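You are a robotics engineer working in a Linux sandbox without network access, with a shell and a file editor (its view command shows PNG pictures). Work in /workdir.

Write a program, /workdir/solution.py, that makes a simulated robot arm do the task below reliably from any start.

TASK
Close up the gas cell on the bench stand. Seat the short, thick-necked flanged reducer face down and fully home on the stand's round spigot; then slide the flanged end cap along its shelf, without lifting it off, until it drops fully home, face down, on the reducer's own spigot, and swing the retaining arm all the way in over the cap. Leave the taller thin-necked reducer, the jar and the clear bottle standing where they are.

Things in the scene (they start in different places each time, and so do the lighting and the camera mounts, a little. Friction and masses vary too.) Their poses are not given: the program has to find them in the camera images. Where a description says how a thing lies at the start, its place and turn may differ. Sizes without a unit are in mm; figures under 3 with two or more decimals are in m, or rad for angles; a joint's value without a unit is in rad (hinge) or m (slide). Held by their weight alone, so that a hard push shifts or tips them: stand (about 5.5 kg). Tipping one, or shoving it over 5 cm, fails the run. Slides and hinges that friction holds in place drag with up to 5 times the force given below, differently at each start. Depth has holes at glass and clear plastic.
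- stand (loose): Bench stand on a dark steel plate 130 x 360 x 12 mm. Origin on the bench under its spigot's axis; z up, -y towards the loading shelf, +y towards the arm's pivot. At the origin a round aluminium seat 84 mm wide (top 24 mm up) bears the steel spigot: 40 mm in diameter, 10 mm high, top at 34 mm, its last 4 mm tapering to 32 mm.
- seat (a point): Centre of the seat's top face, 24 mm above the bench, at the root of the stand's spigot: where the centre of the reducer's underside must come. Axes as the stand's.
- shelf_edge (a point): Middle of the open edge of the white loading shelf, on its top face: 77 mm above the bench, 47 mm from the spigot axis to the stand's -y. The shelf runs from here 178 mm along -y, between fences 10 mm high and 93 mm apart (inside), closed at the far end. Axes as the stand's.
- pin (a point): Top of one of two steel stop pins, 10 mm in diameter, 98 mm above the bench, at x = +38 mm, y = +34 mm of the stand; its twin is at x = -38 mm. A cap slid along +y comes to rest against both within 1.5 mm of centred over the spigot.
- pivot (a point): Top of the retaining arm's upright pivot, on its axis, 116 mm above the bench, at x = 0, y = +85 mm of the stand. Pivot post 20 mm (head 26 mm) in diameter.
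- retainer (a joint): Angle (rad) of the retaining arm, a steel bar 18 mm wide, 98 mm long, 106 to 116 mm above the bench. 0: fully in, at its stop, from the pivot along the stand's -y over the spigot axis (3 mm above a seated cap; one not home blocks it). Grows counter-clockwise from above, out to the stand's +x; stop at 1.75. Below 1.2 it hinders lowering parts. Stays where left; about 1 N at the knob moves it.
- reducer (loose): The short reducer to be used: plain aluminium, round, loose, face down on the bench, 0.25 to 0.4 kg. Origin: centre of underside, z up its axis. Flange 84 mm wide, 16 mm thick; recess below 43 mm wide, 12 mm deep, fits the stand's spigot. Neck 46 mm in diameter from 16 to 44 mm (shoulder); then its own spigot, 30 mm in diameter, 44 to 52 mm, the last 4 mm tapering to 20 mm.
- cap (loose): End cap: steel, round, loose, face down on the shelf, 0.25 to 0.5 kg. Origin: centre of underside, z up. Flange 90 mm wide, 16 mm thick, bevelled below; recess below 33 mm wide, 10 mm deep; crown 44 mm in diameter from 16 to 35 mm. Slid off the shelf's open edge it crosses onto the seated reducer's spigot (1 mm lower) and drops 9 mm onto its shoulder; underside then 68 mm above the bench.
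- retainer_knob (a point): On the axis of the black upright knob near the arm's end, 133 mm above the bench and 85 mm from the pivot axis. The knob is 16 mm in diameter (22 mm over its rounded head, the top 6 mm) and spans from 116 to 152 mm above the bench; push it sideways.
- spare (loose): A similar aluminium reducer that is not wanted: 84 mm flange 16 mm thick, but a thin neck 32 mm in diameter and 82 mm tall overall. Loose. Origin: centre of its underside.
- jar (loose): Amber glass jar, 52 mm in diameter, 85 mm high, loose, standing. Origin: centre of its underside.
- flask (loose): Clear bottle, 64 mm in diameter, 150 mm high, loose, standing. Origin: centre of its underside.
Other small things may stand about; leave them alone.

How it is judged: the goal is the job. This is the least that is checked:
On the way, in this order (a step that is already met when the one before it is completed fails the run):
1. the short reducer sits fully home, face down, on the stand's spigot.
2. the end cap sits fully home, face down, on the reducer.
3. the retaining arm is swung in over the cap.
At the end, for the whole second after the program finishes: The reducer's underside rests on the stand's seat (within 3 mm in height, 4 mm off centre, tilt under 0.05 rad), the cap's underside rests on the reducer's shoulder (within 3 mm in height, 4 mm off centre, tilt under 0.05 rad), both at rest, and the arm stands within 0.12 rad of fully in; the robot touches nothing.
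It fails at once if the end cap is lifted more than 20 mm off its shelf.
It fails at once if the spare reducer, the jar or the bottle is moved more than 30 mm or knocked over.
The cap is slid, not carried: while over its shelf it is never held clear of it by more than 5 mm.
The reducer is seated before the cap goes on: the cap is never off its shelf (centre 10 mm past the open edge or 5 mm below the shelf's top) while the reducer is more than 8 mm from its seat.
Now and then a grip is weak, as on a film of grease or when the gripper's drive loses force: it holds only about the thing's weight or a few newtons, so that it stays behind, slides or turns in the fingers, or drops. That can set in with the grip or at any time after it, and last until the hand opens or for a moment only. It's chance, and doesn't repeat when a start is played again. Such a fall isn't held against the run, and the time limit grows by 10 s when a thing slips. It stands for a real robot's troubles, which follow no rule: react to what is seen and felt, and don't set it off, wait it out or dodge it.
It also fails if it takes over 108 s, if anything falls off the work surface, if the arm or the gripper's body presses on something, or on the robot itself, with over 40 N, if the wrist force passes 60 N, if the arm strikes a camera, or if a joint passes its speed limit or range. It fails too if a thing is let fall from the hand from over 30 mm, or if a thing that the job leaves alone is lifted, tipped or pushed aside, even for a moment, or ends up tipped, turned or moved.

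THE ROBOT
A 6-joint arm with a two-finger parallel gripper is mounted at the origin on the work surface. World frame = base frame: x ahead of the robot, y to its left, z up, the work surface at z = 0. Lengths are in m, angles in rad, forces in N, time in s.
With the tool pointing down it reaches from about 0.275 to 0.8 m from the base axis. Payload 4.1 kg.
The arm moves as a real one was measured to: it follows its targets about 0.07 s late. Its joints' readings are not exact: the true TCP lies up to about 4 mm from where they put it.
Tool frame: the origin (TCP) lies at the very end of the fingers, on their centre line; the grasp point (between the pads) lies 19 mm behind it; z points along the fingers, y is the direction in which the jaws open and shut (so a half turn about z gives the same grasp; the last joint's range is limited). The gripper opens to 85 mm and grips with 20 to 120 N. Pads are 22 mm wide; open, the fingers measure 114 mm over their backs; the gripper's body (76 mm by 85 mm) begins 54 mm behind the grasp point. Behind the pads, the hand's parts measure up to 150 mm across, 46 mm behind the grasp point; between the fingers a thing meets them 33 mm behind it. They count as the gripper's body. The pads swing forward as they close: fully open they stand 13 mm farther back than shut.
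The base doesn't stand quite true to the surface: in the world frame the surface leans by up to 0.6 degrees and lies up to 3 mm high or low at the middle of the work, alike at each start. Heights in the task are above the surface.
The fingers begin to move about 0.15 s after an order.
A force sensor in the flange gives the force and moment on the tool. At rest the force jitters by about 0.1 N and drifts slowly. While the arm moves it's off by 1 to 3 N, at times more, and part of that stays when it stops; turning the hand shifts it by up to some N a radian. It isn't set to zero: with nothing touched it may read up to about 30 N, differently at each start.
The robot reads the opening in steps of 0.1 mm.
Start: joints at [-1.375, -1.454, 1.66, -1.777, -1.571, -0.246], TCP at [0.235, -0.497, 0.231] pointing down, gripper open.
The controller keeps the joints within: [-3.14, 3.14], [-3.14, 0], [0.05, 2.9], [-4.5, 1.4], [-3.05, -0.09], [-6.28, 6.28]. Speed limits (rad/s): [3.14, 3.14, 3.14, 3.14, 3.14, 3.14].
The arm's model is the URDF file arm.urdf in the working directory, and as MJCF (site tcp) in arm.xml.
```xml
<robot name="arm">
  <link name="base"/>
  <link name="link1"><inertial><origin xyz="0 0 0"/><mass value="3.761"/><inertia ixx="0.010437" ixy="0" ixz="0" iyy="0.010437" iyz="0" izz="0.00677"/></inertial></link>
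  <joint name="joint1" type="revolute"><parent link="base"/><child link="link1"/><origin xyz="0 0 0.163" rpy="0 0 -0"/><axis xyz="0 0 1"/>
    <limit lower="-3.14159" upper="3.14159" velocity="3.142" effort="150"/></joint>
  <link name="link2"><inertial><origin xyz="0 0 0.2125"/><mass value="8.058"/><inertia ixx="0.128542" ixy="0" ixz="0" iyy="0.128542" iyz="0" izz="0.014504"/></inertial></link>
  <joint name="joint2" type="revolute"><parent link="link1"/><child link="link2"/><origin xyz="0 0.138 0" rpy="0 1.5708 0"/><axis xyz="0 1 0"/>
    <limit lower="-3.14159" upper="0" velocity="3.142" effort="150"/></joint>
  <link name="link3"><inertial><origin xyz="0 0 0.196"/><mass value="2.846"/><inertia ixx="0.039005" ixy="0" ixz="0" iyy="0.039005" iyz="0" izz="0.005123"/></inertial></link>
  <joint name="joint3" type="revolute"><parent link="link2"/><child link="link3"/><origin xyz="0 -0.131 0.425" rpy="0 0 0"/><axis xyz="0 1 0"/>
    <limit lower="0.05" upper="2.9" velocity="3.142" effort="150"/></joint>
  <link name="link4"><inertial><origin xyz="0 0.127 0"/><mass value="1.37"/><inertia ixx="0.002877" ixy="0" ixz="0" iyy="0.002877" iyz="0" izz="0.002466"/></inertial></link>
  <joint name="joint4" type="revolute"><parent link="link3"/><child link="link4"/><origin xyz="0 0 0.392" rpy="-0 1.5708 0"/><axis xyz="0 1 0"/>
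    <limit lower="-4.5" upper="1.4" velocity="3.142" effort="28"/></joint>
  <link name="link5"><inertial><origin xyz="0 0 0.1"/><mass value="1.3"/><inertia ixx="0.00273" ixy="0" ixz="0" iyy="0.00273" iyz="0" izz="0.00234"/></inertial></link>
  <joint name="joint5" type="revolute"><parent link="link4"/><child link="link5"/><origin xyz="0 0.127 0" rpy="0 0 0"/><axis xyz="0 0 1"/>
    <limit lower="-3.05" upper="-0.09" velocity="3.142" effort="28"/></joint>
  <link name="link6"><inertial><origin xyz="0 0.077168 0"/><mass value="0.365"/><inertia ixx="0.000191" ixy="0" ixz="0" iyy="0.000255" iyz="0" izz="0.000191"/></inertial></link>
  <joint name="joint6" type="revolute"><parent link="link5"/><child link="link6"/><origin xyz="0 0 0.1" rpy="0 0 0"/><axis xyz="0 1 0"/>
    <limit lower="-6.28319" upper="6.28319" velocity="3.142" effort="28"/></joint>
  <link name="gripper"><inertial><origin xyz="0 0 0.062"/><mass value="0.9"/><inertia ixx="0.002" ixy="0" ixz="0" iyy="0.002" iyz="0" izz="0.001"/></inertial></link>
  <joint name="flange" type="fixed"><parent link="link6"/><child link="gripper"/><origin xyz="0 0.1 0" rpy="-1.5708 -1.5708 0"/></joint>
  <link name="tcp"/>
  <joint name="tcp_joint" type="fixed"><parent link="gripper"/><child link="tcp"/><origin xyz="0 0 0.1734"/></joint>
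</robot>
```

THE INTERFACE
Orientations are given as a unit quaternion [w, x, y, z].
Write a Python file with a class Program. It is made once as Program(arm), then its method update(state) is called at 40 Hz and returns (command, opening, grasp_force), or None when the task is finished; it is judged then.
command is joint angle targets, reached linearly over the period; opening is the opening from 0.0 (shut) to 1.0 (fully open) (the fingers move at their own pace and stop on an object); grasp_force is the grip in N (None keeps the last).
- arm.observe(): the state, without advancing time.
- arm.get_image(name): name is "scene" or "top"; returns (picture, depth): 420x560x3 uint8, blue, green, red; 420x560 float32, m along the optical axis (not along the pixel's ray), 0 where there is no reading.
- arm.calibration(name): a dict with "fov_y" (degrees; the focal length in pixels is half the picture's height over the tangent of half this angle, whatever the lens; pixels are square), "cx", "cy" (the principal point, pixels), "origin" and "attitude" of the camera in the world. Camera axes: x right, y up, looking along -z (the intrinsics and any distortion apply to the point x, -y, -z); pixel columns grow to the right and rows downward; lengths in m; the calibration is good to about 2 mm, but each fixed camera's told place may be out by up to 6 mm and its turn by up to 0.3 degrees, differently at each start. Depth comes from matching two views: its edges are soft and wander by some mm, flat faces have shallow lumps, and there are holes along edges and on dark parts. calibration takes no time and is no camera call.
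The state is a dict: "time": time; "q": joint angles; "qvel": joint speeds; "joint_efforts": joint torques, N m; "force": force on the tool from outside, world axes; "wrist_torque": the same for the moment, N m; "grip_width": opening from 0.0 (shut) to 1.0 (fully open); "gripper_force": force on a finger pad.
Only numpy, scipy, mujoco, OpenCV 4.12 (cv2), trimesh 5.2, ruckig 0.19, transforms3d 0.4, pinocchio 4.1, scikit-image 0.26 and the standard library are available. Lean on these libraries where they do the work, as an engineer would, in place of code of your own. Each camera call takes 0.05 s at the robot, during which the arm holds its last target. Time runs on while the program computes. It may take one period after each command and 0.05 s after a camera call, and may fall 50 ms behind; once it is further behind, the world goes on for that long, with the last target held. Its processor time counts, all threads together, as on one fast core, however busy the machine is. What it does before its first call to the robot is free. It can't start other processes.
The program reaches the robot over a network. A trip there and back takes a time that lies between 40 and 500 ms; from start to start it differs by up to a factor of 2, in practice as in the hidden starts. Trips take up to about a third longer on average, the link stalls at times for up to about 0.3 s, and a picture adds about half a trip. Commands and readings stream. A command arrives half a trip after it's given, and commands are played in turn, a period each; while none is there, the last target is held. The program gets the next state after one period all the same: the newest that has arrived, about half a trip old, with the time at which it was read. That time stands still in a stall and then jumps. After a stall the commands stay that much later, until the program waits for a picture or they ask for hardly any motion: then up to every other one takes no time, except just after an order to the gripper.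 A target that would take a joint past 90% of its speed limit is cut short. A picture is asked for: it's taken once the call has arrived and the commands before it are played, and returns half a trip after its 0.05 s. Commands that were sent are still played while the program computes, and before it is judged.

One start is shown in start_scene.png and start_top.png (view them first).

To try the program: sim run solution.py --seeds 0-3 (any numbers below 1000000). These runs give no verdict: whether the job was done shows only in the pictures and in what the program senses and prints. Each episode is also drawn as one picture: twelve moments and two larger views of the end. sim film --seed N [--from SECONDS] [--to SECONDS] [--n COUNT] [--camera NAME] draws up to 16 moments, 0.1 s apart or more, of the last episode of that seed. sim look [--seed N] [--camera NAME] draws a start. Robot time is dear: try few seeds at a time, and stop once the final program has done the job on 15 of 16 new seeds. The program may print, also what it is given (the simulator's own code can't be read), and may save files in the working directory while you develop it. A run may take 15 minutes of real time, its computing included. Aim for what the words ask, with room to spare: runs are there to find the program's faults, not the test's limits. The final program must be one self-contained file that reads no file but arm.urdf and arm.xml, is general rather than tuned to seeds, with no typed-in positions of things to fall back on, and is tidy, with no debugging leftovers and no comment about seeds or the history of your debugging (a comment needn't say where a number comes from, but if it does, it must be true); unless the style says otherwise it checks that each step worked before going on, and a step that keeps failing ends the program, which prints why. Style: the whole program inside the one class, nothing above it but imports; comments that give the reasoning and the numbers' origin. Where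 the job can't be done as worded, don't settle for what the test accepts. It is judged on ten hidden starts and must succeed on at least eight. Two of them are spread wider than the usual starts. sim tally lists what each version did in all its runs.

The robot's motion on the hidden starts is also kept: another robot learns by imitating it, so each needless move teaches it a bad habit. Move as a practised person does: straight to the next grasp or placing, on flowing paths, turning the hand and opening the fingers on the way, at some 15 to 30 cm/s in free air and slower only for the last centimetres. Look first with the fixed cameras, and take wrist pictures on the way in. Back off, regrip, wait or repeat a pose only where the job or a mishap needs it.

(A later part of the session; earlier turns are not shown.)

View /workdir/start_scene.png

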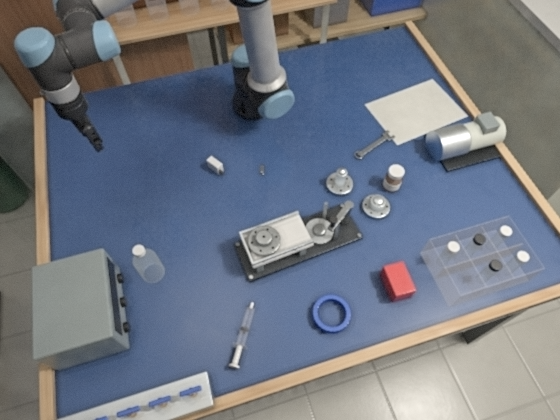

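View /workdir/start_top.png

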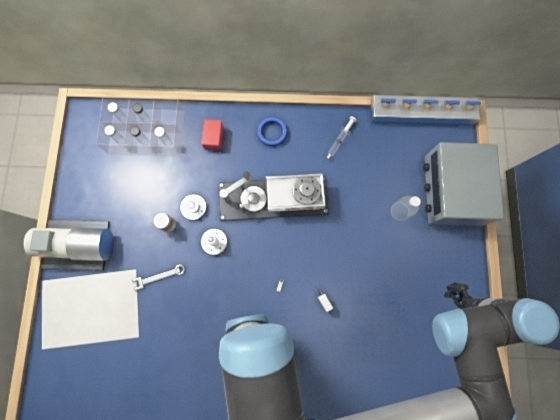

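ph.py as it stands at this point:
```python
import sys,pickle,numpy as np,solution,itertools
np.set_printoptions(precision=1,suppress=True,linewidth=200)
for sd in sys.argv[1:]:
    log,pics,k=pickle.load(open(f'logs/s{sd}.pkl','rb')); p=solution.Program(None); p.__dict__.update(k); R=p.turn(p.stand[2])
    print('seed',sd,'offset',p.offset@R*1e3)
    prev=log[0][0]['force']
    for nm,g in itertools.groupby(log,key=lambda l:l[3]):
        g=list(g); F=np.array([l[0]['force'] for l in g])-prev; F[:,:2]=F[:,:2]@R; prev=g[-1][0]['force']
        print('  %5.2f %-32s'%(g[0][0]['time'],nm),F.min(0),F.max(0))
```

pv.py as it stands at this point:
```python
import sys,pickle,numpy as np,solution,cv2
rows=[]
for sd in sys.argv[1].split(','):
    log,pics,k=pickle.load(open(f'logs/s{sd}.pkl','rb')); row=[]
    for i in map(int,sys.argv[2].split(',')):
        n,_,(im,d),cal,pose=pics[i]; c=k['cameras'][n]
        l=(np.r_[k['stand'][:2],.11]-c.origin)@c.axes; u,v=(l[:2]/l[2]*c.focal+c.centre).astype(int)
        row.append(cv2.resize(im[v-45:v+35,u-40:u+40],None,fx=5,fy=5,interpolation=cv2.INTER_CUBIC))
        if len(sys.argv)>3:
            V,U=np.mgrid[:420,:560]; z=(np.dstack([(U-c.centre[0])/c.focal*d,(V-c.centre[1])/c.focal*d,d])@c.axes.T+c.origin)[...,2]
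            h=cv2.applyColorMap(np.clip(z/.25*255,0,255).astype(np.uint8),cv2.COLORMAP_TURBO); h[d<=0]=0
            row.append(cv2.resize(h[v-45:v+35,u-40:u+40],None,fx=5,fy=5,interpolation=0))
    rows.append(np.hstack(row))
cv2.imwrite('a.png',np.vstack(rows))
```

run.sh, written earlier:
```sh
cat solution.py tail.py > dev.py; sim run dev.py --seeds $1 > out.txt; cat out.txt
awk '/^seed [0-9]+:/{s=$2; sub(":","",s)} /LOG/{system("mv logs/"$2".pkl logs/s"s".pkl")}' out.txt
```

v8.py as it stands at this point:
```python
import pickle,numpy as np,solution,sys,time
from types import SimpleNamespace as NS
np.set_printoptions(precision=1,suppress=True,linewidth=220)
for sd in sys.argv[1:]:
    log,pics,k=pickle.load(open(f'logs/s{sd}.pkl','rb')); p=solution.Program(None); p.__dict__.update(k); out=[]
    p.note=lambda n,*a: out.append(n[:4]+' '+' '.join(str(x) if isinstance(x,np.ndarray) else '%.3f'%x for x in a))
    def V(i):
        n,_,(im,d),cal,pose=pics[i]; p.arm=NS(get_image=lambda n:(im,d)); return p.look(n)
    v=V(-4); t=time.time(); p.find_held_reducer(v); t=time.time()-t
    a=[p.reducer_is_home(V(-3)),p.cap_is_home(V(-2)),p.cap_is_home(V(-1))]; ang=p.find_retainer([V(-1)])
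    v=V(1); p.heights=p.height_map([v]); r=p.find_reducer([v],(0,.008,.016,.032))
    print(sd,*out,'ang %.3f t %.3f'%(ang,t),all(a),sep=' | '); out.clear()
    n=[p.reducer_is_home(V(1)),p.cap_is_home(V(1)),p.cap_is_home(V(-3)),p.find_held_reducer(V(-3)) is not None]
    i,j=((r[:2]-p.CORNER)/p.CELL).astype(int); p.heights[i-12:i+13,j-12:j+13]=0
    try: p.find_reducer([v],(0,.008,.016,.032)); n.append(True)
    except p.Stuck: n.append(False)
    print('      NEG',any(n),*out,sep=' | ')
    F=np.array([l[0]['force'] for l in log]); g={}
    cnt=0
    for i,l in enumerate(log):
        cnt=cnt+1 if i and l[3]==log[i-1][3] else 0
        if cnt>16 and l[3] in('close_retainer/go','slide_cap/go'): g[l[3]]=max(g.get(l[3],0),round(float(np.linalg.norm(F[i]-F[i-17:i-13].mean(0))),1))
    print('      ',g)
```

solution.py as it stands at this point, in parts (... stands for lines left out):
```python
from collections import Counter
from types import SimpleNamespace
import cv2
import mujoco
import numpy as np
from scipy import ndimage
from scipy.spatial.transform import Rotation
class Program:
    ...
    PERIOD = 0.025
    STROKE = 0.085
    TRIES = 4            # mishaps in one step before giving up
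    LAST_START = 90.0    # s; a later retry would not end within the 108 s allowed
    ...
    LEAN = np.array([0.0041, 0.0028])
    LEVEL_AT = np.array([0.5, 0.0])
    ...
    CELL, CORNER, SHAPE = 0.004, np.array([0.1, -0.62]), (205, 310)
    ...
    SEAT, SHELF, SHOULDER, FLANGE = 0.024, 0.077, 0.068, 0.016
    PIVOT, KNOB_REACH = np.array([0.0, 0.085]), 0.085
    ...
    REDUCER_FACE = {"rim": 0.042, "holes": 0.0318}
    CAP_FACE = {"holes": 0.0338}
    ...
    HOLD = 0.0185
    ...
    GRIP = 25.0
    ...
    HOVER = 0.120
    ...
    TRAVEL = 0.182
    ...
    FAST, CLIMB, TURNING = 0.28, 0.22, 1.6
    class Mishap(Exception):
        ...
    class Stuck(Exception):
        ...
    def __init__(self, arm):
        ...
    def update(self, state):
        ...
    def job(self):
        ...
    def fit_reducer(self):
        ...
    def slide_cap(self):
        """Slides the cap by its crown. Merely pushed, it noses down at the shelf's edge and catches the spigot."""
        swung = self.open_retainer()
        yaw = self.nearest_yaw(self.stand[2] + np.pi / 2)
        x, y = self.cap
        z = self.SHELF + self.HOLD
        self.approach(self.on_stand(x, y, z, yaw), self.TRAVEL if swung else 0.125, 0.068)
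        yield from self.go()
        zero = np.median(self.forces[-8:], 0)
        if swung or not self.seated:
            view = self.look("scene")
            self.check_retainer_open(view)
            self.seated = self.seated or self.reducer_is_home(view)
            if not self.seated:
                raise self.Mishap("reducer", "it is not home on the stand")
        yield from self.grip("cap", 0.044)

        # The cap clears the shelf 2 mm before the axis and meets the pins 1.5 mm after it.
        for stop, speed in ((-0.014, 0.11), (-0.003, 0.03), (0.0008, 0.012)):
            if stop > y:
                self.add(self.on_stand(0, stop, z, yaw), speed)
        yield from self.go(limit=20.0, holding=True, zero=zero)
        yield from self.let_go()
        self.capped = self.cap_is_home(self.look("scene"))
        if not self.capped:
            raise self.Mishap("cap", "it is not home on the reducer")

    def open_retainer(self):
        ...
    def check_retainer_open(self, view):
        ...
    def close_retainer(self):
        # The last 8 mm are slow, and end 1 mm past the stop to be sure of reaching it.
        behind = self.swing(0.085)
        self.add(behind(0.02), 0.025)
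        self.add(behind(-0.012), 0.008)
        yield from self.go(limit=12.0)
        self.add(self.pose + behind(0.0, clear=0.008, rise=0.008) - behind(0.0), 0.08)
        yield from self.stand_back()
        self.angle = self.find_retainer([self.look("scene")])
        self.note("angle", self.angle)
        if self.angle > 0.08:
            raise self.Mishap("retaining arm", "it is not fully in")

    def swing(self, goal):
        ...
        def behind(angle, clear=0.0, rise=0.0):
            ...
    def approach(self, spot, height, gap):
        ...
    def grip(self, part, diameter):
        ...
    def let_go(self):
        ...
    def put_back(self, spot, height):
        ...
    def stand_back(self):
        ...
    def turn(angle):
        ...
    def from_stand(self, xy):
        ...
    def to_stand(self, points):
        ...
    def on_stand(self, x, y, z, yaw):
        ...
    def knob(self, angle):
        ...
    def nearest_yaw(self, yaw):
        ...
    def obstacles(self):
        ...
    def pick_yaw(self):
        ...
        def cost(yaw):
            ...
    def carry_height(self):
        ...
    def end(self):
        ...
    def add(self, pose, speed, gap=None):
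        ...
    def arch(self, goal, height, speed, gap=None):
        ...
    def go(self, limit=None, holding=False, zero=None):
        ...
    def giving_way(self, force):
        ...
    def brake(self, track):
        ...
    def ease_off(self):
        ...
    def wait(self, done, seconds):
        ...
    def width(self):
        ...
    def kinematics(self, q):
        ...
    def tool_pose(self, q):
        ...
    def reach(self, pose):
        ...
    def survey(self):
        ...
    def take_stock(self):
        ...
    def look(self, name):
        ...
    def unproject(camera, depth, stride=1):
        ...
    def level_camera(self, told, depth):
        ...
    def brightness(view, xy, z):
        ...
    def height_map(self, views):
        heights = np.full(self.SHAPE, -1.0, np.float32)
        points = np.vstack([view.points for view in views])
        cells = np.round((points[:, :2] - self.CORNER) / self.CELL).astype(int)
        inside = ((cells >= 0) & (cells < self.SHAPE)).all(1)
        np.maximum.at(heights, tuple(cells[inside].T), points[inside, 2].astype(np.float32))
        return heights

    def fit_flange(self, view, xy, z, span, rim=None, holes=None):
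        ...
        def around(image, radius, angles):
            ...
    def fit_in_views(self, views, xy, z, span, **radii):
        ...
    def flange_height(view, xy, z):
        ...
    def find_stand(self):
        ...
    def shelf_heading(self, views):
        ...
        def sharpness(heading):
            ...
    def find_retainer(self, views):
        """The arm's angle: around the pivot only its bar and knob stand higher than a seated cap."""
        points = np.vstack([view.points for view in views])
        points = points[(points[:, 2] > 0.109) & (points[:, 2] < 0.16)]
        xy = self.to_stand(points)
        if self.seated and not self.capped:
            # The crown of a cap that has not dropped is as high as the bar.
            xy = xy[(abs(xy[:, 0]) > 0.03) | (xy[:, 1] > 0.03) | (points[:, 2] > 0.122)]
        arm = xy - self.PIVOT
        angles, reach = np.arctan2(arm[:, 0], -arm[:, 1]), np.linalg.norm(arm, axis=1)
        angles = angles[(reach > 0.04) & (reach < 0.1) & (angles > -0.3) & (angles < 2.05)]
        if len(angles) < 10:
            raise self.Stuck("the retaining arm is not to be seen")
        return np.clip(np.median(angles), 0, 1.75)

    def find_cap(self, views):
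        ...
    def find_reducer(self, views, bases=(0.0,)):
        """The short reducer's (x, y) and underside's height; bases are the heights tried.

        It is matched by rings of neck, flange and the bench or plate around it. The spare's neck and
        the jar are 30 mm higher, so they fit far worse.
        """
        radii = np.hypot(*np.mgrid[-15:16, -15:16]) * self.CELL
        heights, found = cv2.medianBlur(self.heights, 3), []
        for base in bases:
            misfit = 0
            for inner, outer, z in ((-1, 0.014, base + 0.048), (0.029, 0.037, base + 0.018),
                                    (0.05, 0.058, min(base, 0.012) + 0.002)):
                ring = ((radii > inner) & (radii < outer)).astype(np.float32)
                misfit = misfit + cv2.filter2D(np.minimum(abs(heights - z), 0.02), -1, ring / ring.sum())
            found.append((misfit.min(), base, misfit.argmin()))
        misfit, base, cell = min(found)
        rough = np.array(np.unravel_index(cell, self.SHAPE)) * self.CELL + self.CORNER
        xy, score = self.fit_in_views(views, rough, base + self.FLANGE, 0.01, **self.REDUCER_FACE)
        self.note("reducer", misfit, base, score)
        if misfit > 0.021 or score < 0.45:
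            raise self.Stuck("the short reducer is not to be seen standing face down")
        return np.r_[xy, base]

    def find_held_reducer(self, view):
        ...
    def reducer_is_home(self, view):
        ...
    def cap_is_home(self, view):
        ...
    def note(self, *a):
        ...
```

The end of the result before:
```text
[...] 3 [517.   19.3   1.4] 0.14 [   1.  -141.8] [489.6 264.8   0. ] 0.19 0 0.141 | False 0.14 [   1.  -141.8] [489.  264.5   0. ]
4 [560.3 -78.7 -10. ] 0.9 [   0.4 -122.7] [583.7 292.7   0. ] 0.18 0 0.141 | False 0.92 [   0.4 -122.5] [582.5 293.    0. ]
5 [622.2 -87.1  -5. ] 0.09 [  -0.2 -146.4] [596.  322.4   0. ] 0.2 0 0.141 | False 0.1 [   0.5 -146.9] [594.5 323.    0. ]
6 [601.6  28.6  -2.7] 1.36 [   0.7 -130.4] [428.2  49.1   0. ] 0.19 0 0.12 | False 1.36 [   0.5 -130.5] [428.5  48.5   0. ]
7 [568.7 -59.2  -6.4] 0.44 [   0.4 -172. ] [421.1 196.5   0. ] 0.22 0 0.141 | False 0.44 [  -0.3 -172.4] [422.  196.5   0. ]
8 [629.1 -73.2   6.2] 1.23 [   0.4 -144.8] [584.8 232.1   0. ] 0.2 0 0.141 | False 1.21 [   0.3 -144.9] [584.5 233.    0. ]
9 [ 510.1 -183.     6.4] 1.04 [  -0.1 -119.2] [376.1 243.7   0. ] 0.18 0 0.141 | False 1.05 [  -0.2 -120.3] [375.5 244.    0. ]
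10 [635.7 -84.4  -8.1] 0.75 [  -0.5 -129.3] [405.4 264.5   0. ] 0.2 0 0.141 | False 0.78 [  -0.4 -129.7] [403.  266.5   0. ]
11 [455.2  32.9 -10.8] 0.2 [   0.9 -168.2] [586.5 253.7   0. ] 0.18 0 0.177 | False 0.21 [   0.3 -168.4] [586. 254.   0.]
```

```bash
cd /workdir; python3 - <<'E'
s=open('solution.py').read()
def rep(a,b):
    global s
    assert s.count(a)==1,(a,s.count(a)); s=s.replace(a,b)
rep('''        points = np.vstack([view.points for view in views])
        points = points[(points[:, 2] > 0.109) & (points[:, 2] < 0.16)]
''','''        # Depth shows their near sides; 7 mm farther along the line of sight is about their middle.
        points = np.vstack([view.points + 0.007 * (view.points - view.camera.origin) * [1, 1, 0] for view in views])
        points = points[(points[:, 2] > 0.109) & (points[:, 2] < 0.16)]
''')
rep("7 mm farther along the line of sight is about their middle","0.7% farther from the camera is about their middle")
rep("misfit > 0.021","misfit > 0.0225")
rep("self.go(limit=20.0, holding","self.go(limit=22.0, holding")
rep("""        self.add(behind(-0.012), 0.008)
        yield from self.go(limit=12.0)""","""        self.add(behind(-0.012), 0.008)
        yield from self.go(limit=15.0)""")
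open('solution.py','w').write(s)
E
python3 v8.py 0 1 2 3 4 5 6 7 8 9 10 11 | grep -o "ang [0-9.]*" | tr '\n' ' '
cat > fault.py <<'E'


Logged = Program
class Program(Logged):
    done = False; t0 = None
    def pick_yaw(s):
        if FAULT == 'low' and not s.done:
            s.done = True; s.raise_once = 0.010
        return super().pick_yaw()
    def approach(s, spot, height, gap):
        r = getattr(s, 'raise_once', 0); s.raise_once = 0
        super().approach(spot + [0, 0, r, 0], height, gap)
    def update(s, st):
        r = super().update(st)
        if r is None or s.done: return r
        q, o, f = r; nm = s.log[-1][3]; y = s.to_stand(s.pose)[1]
        if FAULT == 'stay' and nm == 'fit_reducer/grip/wait': s.t0 = 1
        if FAULT == 'stay' and s.t0 and nm == 'fit_reducer/go':
            o = 0.58
            if s.pose[2] > 0.06: s.done = True
        if FAULT in ('capstay', 'capshort') and s.seated and nm == 'slide_cap/go' and s.gap == 0:
            if y > (-0.10 if FAULT == 'capstay' else -0.033): o = 0.56; s.t0 = 1
            if FAULT == 'capstay' and y > -0.05: s.done = True
        if FAULT == 'capshort' and s.t0 and 'let_go' in nm: s.done = True
        return q, o, f
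E
cat > frun.sh <<'E'
(cat solution.py tail.py; echo "FAULT='$1'"; cat fault.py) > dev_$1.py; sim run dev_$1.py --seeds $2 > out.txt; cat out.txt
awk '/^seed [0-9]+:/{s=$2; sub(":","",s)} /LOG/{system("mv logs/"$2".pkl logs/s"s".pkl")}' out.txt
E
bash frun.sh stay 20; bash frun.sh low 21; bash frun.sh capstay 22; bash frun.sh capshort 23
```

```text
ang 0.000 ang 0.020 ang 0.000 ang 0.000 ang 0.003 ang 0.011 ang 0.026 ang 0.002 ang 0.028 ang 0.002 ang 0.000 ang 0.006 seed 20: ran (26.72 s, 0.23 s of it while the program computed)
  peaks (forces smoothed over 0.04 s; joint_speed as a share of its limit): {'wrist_N': 7.39, 'joint_speed': 0.43}
  printed:
    reducer 0.0068 0.0 1.6952
    reducer: it slipped in the fingers
    seated 0.0242 [ 8.476  -3.5578] 0.6044
    reducer 0.0148 0.0 1.0925
    held 0.1337 [2.0102 1.4864] 0.9893
    seated 0.0391 [-0.9966  0.5068] 1.1622
    capped 0.0831 [-2.5033 -0.483 ] 0.5425
    angle 0.0184
    Done: reducer and cap are home and the arm is in.
    LOG 49807
seed 20 drawn, picture: /workdir/pics/film_28_20.png
1 run
seed 21: ran (23.6 s, 0.21 s of it while the program computed)
  peaks (forces smoothed over 0.04 s; joint_speed as a share of its limit): {'wrist_N': 19.46, 'joint_speed': 0.36}
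  printed:
    reducer 0.0062 0.0 1.5285
    held 0.1279 [0.3254 1.0696] 1.0584
    seated 0.0392 [-1.6463  0.7346] 1.4049
    capped 0.0826 [-0.9021 -0.6604] 0.5576
    angle 0.0
    Done: reducer and cap are home and the arm is in.
    LOG 39389
seed 21 drawn, picture: /workdir/pics/film_29_21.png
1 run
seed 22: ran (27.64 s, 0.15 s of it while the program computed)
  peaks (forces smoothed over 0.04 s; joint_speed as a share of its limit): {'wrist_N': 10.24, 'joint_speed': 0.38}
  printed:
    reducer 0.0083 0.0 1.6482
    held 0.1357 [0.0296 0.4991] 0.92
    seated 0.0379 [-0.939   1.0575] 1.2011
    capped 0.0 [7.3432 5.5747] 0.2362
    cap: it is not home on the reducer
    capped 0.0 [  2.3429 -11.1584] 0.263
    capped 0.0848 [-1.0279 -0.4399] 0.4257
    angle 0.0
    Done: reducer and cap are home and the arm is in.
    LOG 51669
seed 22 drawn, picture: /workdir/pics/film_30_22.png
1 run
seed 23: ran (26.87 s, 0.19 s of it while the program computed)
  peaks (forces smoothed over 0.04 s; joint_speed as a share of its limit): {'wrist_N': 7.81, 'joint_speed': 0.46}
  printed:
    reducer 0.0076 0.0 1.5976
    held 0.1376 [-0.6539  0.9068] 1.0272
    seated 0.0408 [-1.5608  0.2529] 1.219
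    capped 0.093 [2.0666 2.8687] 0.2467
    cap: it is not home on the reducer
    capped 0.0891 [2.0666 2.8687] 0.2618
    capped 0.0846 [-1.8939 -0.8143] 0.5338
    angle 0.0
    Done: reducer and cap are home and the arm is in.
    LOG 93488
seed 23 drawn, picture: /workdir/pics/film_31_23.png
1 run
```

View /workdir/pics/film_31_23.png

```bash
cd /workdir; python3 ph.py 20 21 22 23; python3 pv.py 22,23 5,6,7,8
```

View /workdir/a.png

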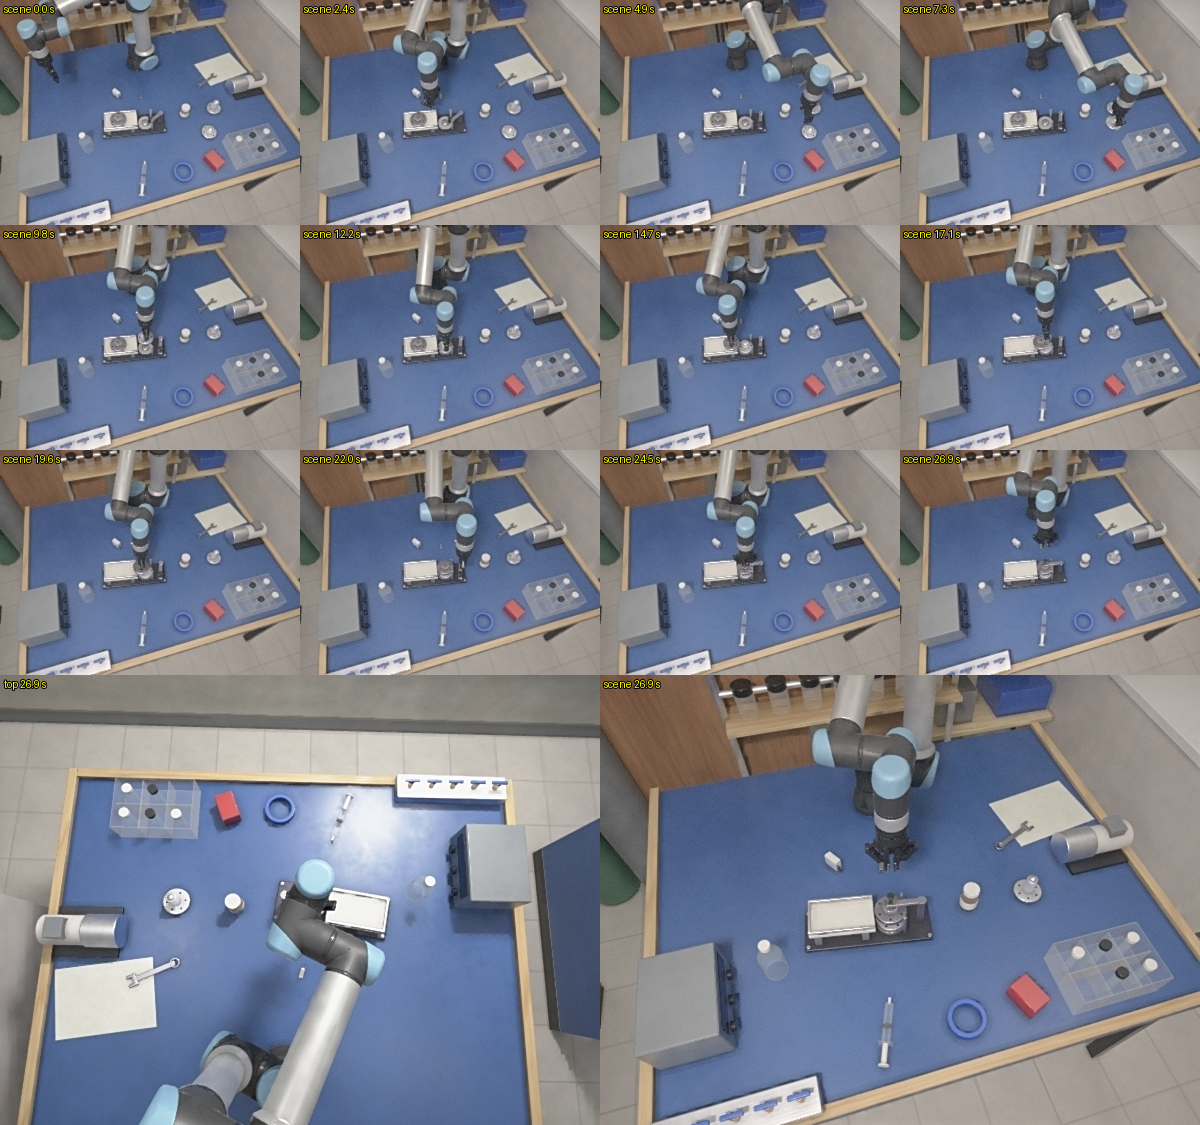

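```text
seed 20 offset [-2.  -1.5]
   0.00 fit_reducer/go                   [-3.9 -4.6 -3.4] [7.3 3.2 3.5]
   6.26 fit_reducer/grip/wait            [-0.5 -0.8 -0.9] [-0.3  0.4  0. ]
   6.63 fit_reducer/go                   [-5.9 -1.  -4.3] [2.4 1.5 6.6]
   7.35 fit_reducer/go/brake             [-0.3 -1.4  1.7] [1.2 1.6 3.9]
   7.56 let_go/wait                      [-0.9 -1.5 -1.1] [ 1.2  1.1 -0.2]
   8.18 stand_back/go                    [-2.8 -2.3 -2.8] [1.2 0.9 2. ]
   9.01 fit_reducer/go                   [-1.  -1.8 -1.4] [2.6 1.1 2.4]
  10.82 fit_reducer/grip/wait            [ 0.2 -0.2 -0.8] [ 0.9  0.9 -0. ]
  11.20 fit_reducer/go                   [-4.8 -1.9 -5.6] [2.2 2.9 8. ]
  15.70 fit_reducer/let_go/wait          [-1.   0.2  0.2] [0.4 0.8 2.7]
  16.02 slide_cap/go                     [-2.1 -2.5 -0.7] [1.1 3.2 3.8]
  17.50 slide_cap/grip/wait              [-0.6 -0.7 -0.5] [9.4 1.4 3.9]
  17.86 slide_cap/go                     [-10.8  -6.9  -8.4] [-7.  -0.4 -0.2]
  20.23 slide_cap/let_go/wait            [-0.1  0.  -0. ] [0.3 0.8 4.9]
  20.58 close_retainer/go                [-1.3 -7.1 -4.2] [10.2  2.6  2.5]
  24.06 close_retainer/stand_back/go     [-5.5 -1.5 -1.8] [3.  1.6 4.5]
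  25.12                                  [ 0.2 -1.3 -0.6] [ 0.2 -1.3 -0.6]
seed 21 offset [-0.3 -1.1]
   0.00 fit_reducer/go                   [-2.8 -6.8 -4.4] [4.4 3.2 3. ]
   6.90 fit_reducer/grip/wait            [-0.7 -4.9 -0.6] [ 3.  -0.8 10.2]
   7.33 fit_reducer/go                   [ -5.5  -0.6 -16.4] [-0.4  6.4 -2.2]
  12.33 fit_reducer/go/ease_off          [-4.5  0.1  2.1] [-1.6  0.9  7.6]
  12.44 fit_reducer/let_go/wait          [ -1.7  -0.1 -15.2] [5.4 3.8 3. ]
  12.82 slide_cap/go                     [-0.7 -2.3 -1.7] [2.4 2.3 2.1]
  14.19 slide_cap/grip/wait              [-0.1  0.2 -0.2] [9.6 0.5 4.4]
  14.57 slide_cap/go                     [-13.   -6.8  -9.4] [-9.2 -0.1 -0.3]
  16.76 slide_cap/let_go/wait            [-0.1 -2.4 -0.2] [1.  0.5 4.8]
  17.17 close_retainer/go                [-2.2 -3.4 -5.6] [10.7  6.1  1.5]
  20.79 close_retainer/stand_back/go     [-12.5  -2.4  -0.5] [-0.   1.   7.1]
  21.84                                  [0.3 0.9 1.2] [0.3 0.9 1.2]
seed 22 offset [-0.  -0.5]
   0.00 fit_reducer/go                   [-4.6 -4.  -4.4] [2.7 3.8 2.7]
   6.45 fit_reducer/grip/wait            [-0.1 -1.3  0.6] [ 1.8 -1.   1.3]
   7.12 fit_reducer/go                   [-3.2 -3.5 -5.8] [1.8 2.9 4.9]
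  11.72 fit_reducer/let_go/wait          [-2.4 -1.3 -0.6] [-0.1  2.7  2.4]
  12.10 slide_cap/go                     [-1.6 -1.  -1.6] [1.2 2.2 1.7]
  13.43 slide_cap/grip/wait              [-0.3 -0.3  0.3] [0.1 1.  1. ]
  13.80 slide_cap/go                     [-1.2 -5.2 -1.9] [ 1.8  1.9 14.7]
  15.03 slide_cap/go/brake               [-0.4 -2.  -0.4] [ 1.7 -0.   0.7]
  15.23 slide_cap/let_go/wait            [-1.7 -0.4 -0.2] [-0.4  1.   0.9]
  15.91 stand_back/go                    [-0.3 -1.4 -2.3] [2.5 3.1 2.7]
  17.32 slide_cap/go                     [-2.1 -0.7 -1. ] [3.  2.9 2.2]
  18.86 slide_cap/grip/wait              [-0.9  0.1 -1.4] [-0.3  1.3  0.7]
  19.26 slide_cap/go                     [-1.2 -5.5 -5.8] [ 1.9  0.7 15.5]
  20.94 slide_cap/let_go/wait            [-0.4 -0.2  0.2] [0.2 0.3 5.5]
  21.33 close_retainer/go                [-2.8 -5.5 -5.1] [10.   5.6  1.8]
  24.89 close_retainer/stand_back/go     [-4.9 -0.2 -1.2] [0.9 9.5 3.9]
  25.94                                  [-1.   0.4 -1.6] [-1.   0.4 -1.6]
seed 23 offset [ 0.7 -0.9]
   0.00 fit_reducer/go                   [-6.1 -8.7 -4.2] [1.8 0.5 2.8]
   6.01 fit_reducer/grip/wait            [-0.9 -1.7 -0.6] [ 9.9 -0.2  4.8]
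   6.40 fit_reducer/go                   [-12.7  -0.2 -15.2] [-6.9  4.4 -2.2]
  11.63 fit_reducer/let_go/wait          [-0.1  0.1 -0.6] [0.3 0.6 2.5]
  11.96 slide_cap/go                     [-2.1 -1.9 -2.4] [1.5 2.1 1.6]
  13.38 slide_cap/grip/wait              [-0.7 -0.3 -1.5] [10.6  0.1  3.4]
  13.72 slide_cap/go                     [-11.5  -5.9  -5.5] [-8.3  1.6  0.1]
  15.92 slide_cap/let_go/wait            [-0.1 -0.4 -0.7] [0.6 0.  0.1]
  16.22 stand_back/go                    [-1.4 -0.6 -2. ] [1.9 2.  2.2]
  17.53 slide_cap/go                     [-0.6 -0.8 -1.8] [2.9 2.5 3.2]
  18.99 slide_cap/grip/wait              [-0.  -0.4 -1.4] [10.4  0.8  5.5]
  19.32 slide_cap/go                     [-11.2  -7.  -12. ] [-8.9  0.7  0.9]
  20.39 slide_cap/let_go/wait            [-0.4  0.2  0.4] [0.1 0.8 6. ]
  20.72 close_retainer/go                [-2.  -7.  -4.5] [4.6 3.7 1.3]
  24.18 close_retainer/stand_back/go     [-4.8  0.8 -1. ] [0.3 2.9 4.1]
  25.23                                  [-0.7 -0.4  0.2] [-0.7 -0.4  0.2]
```

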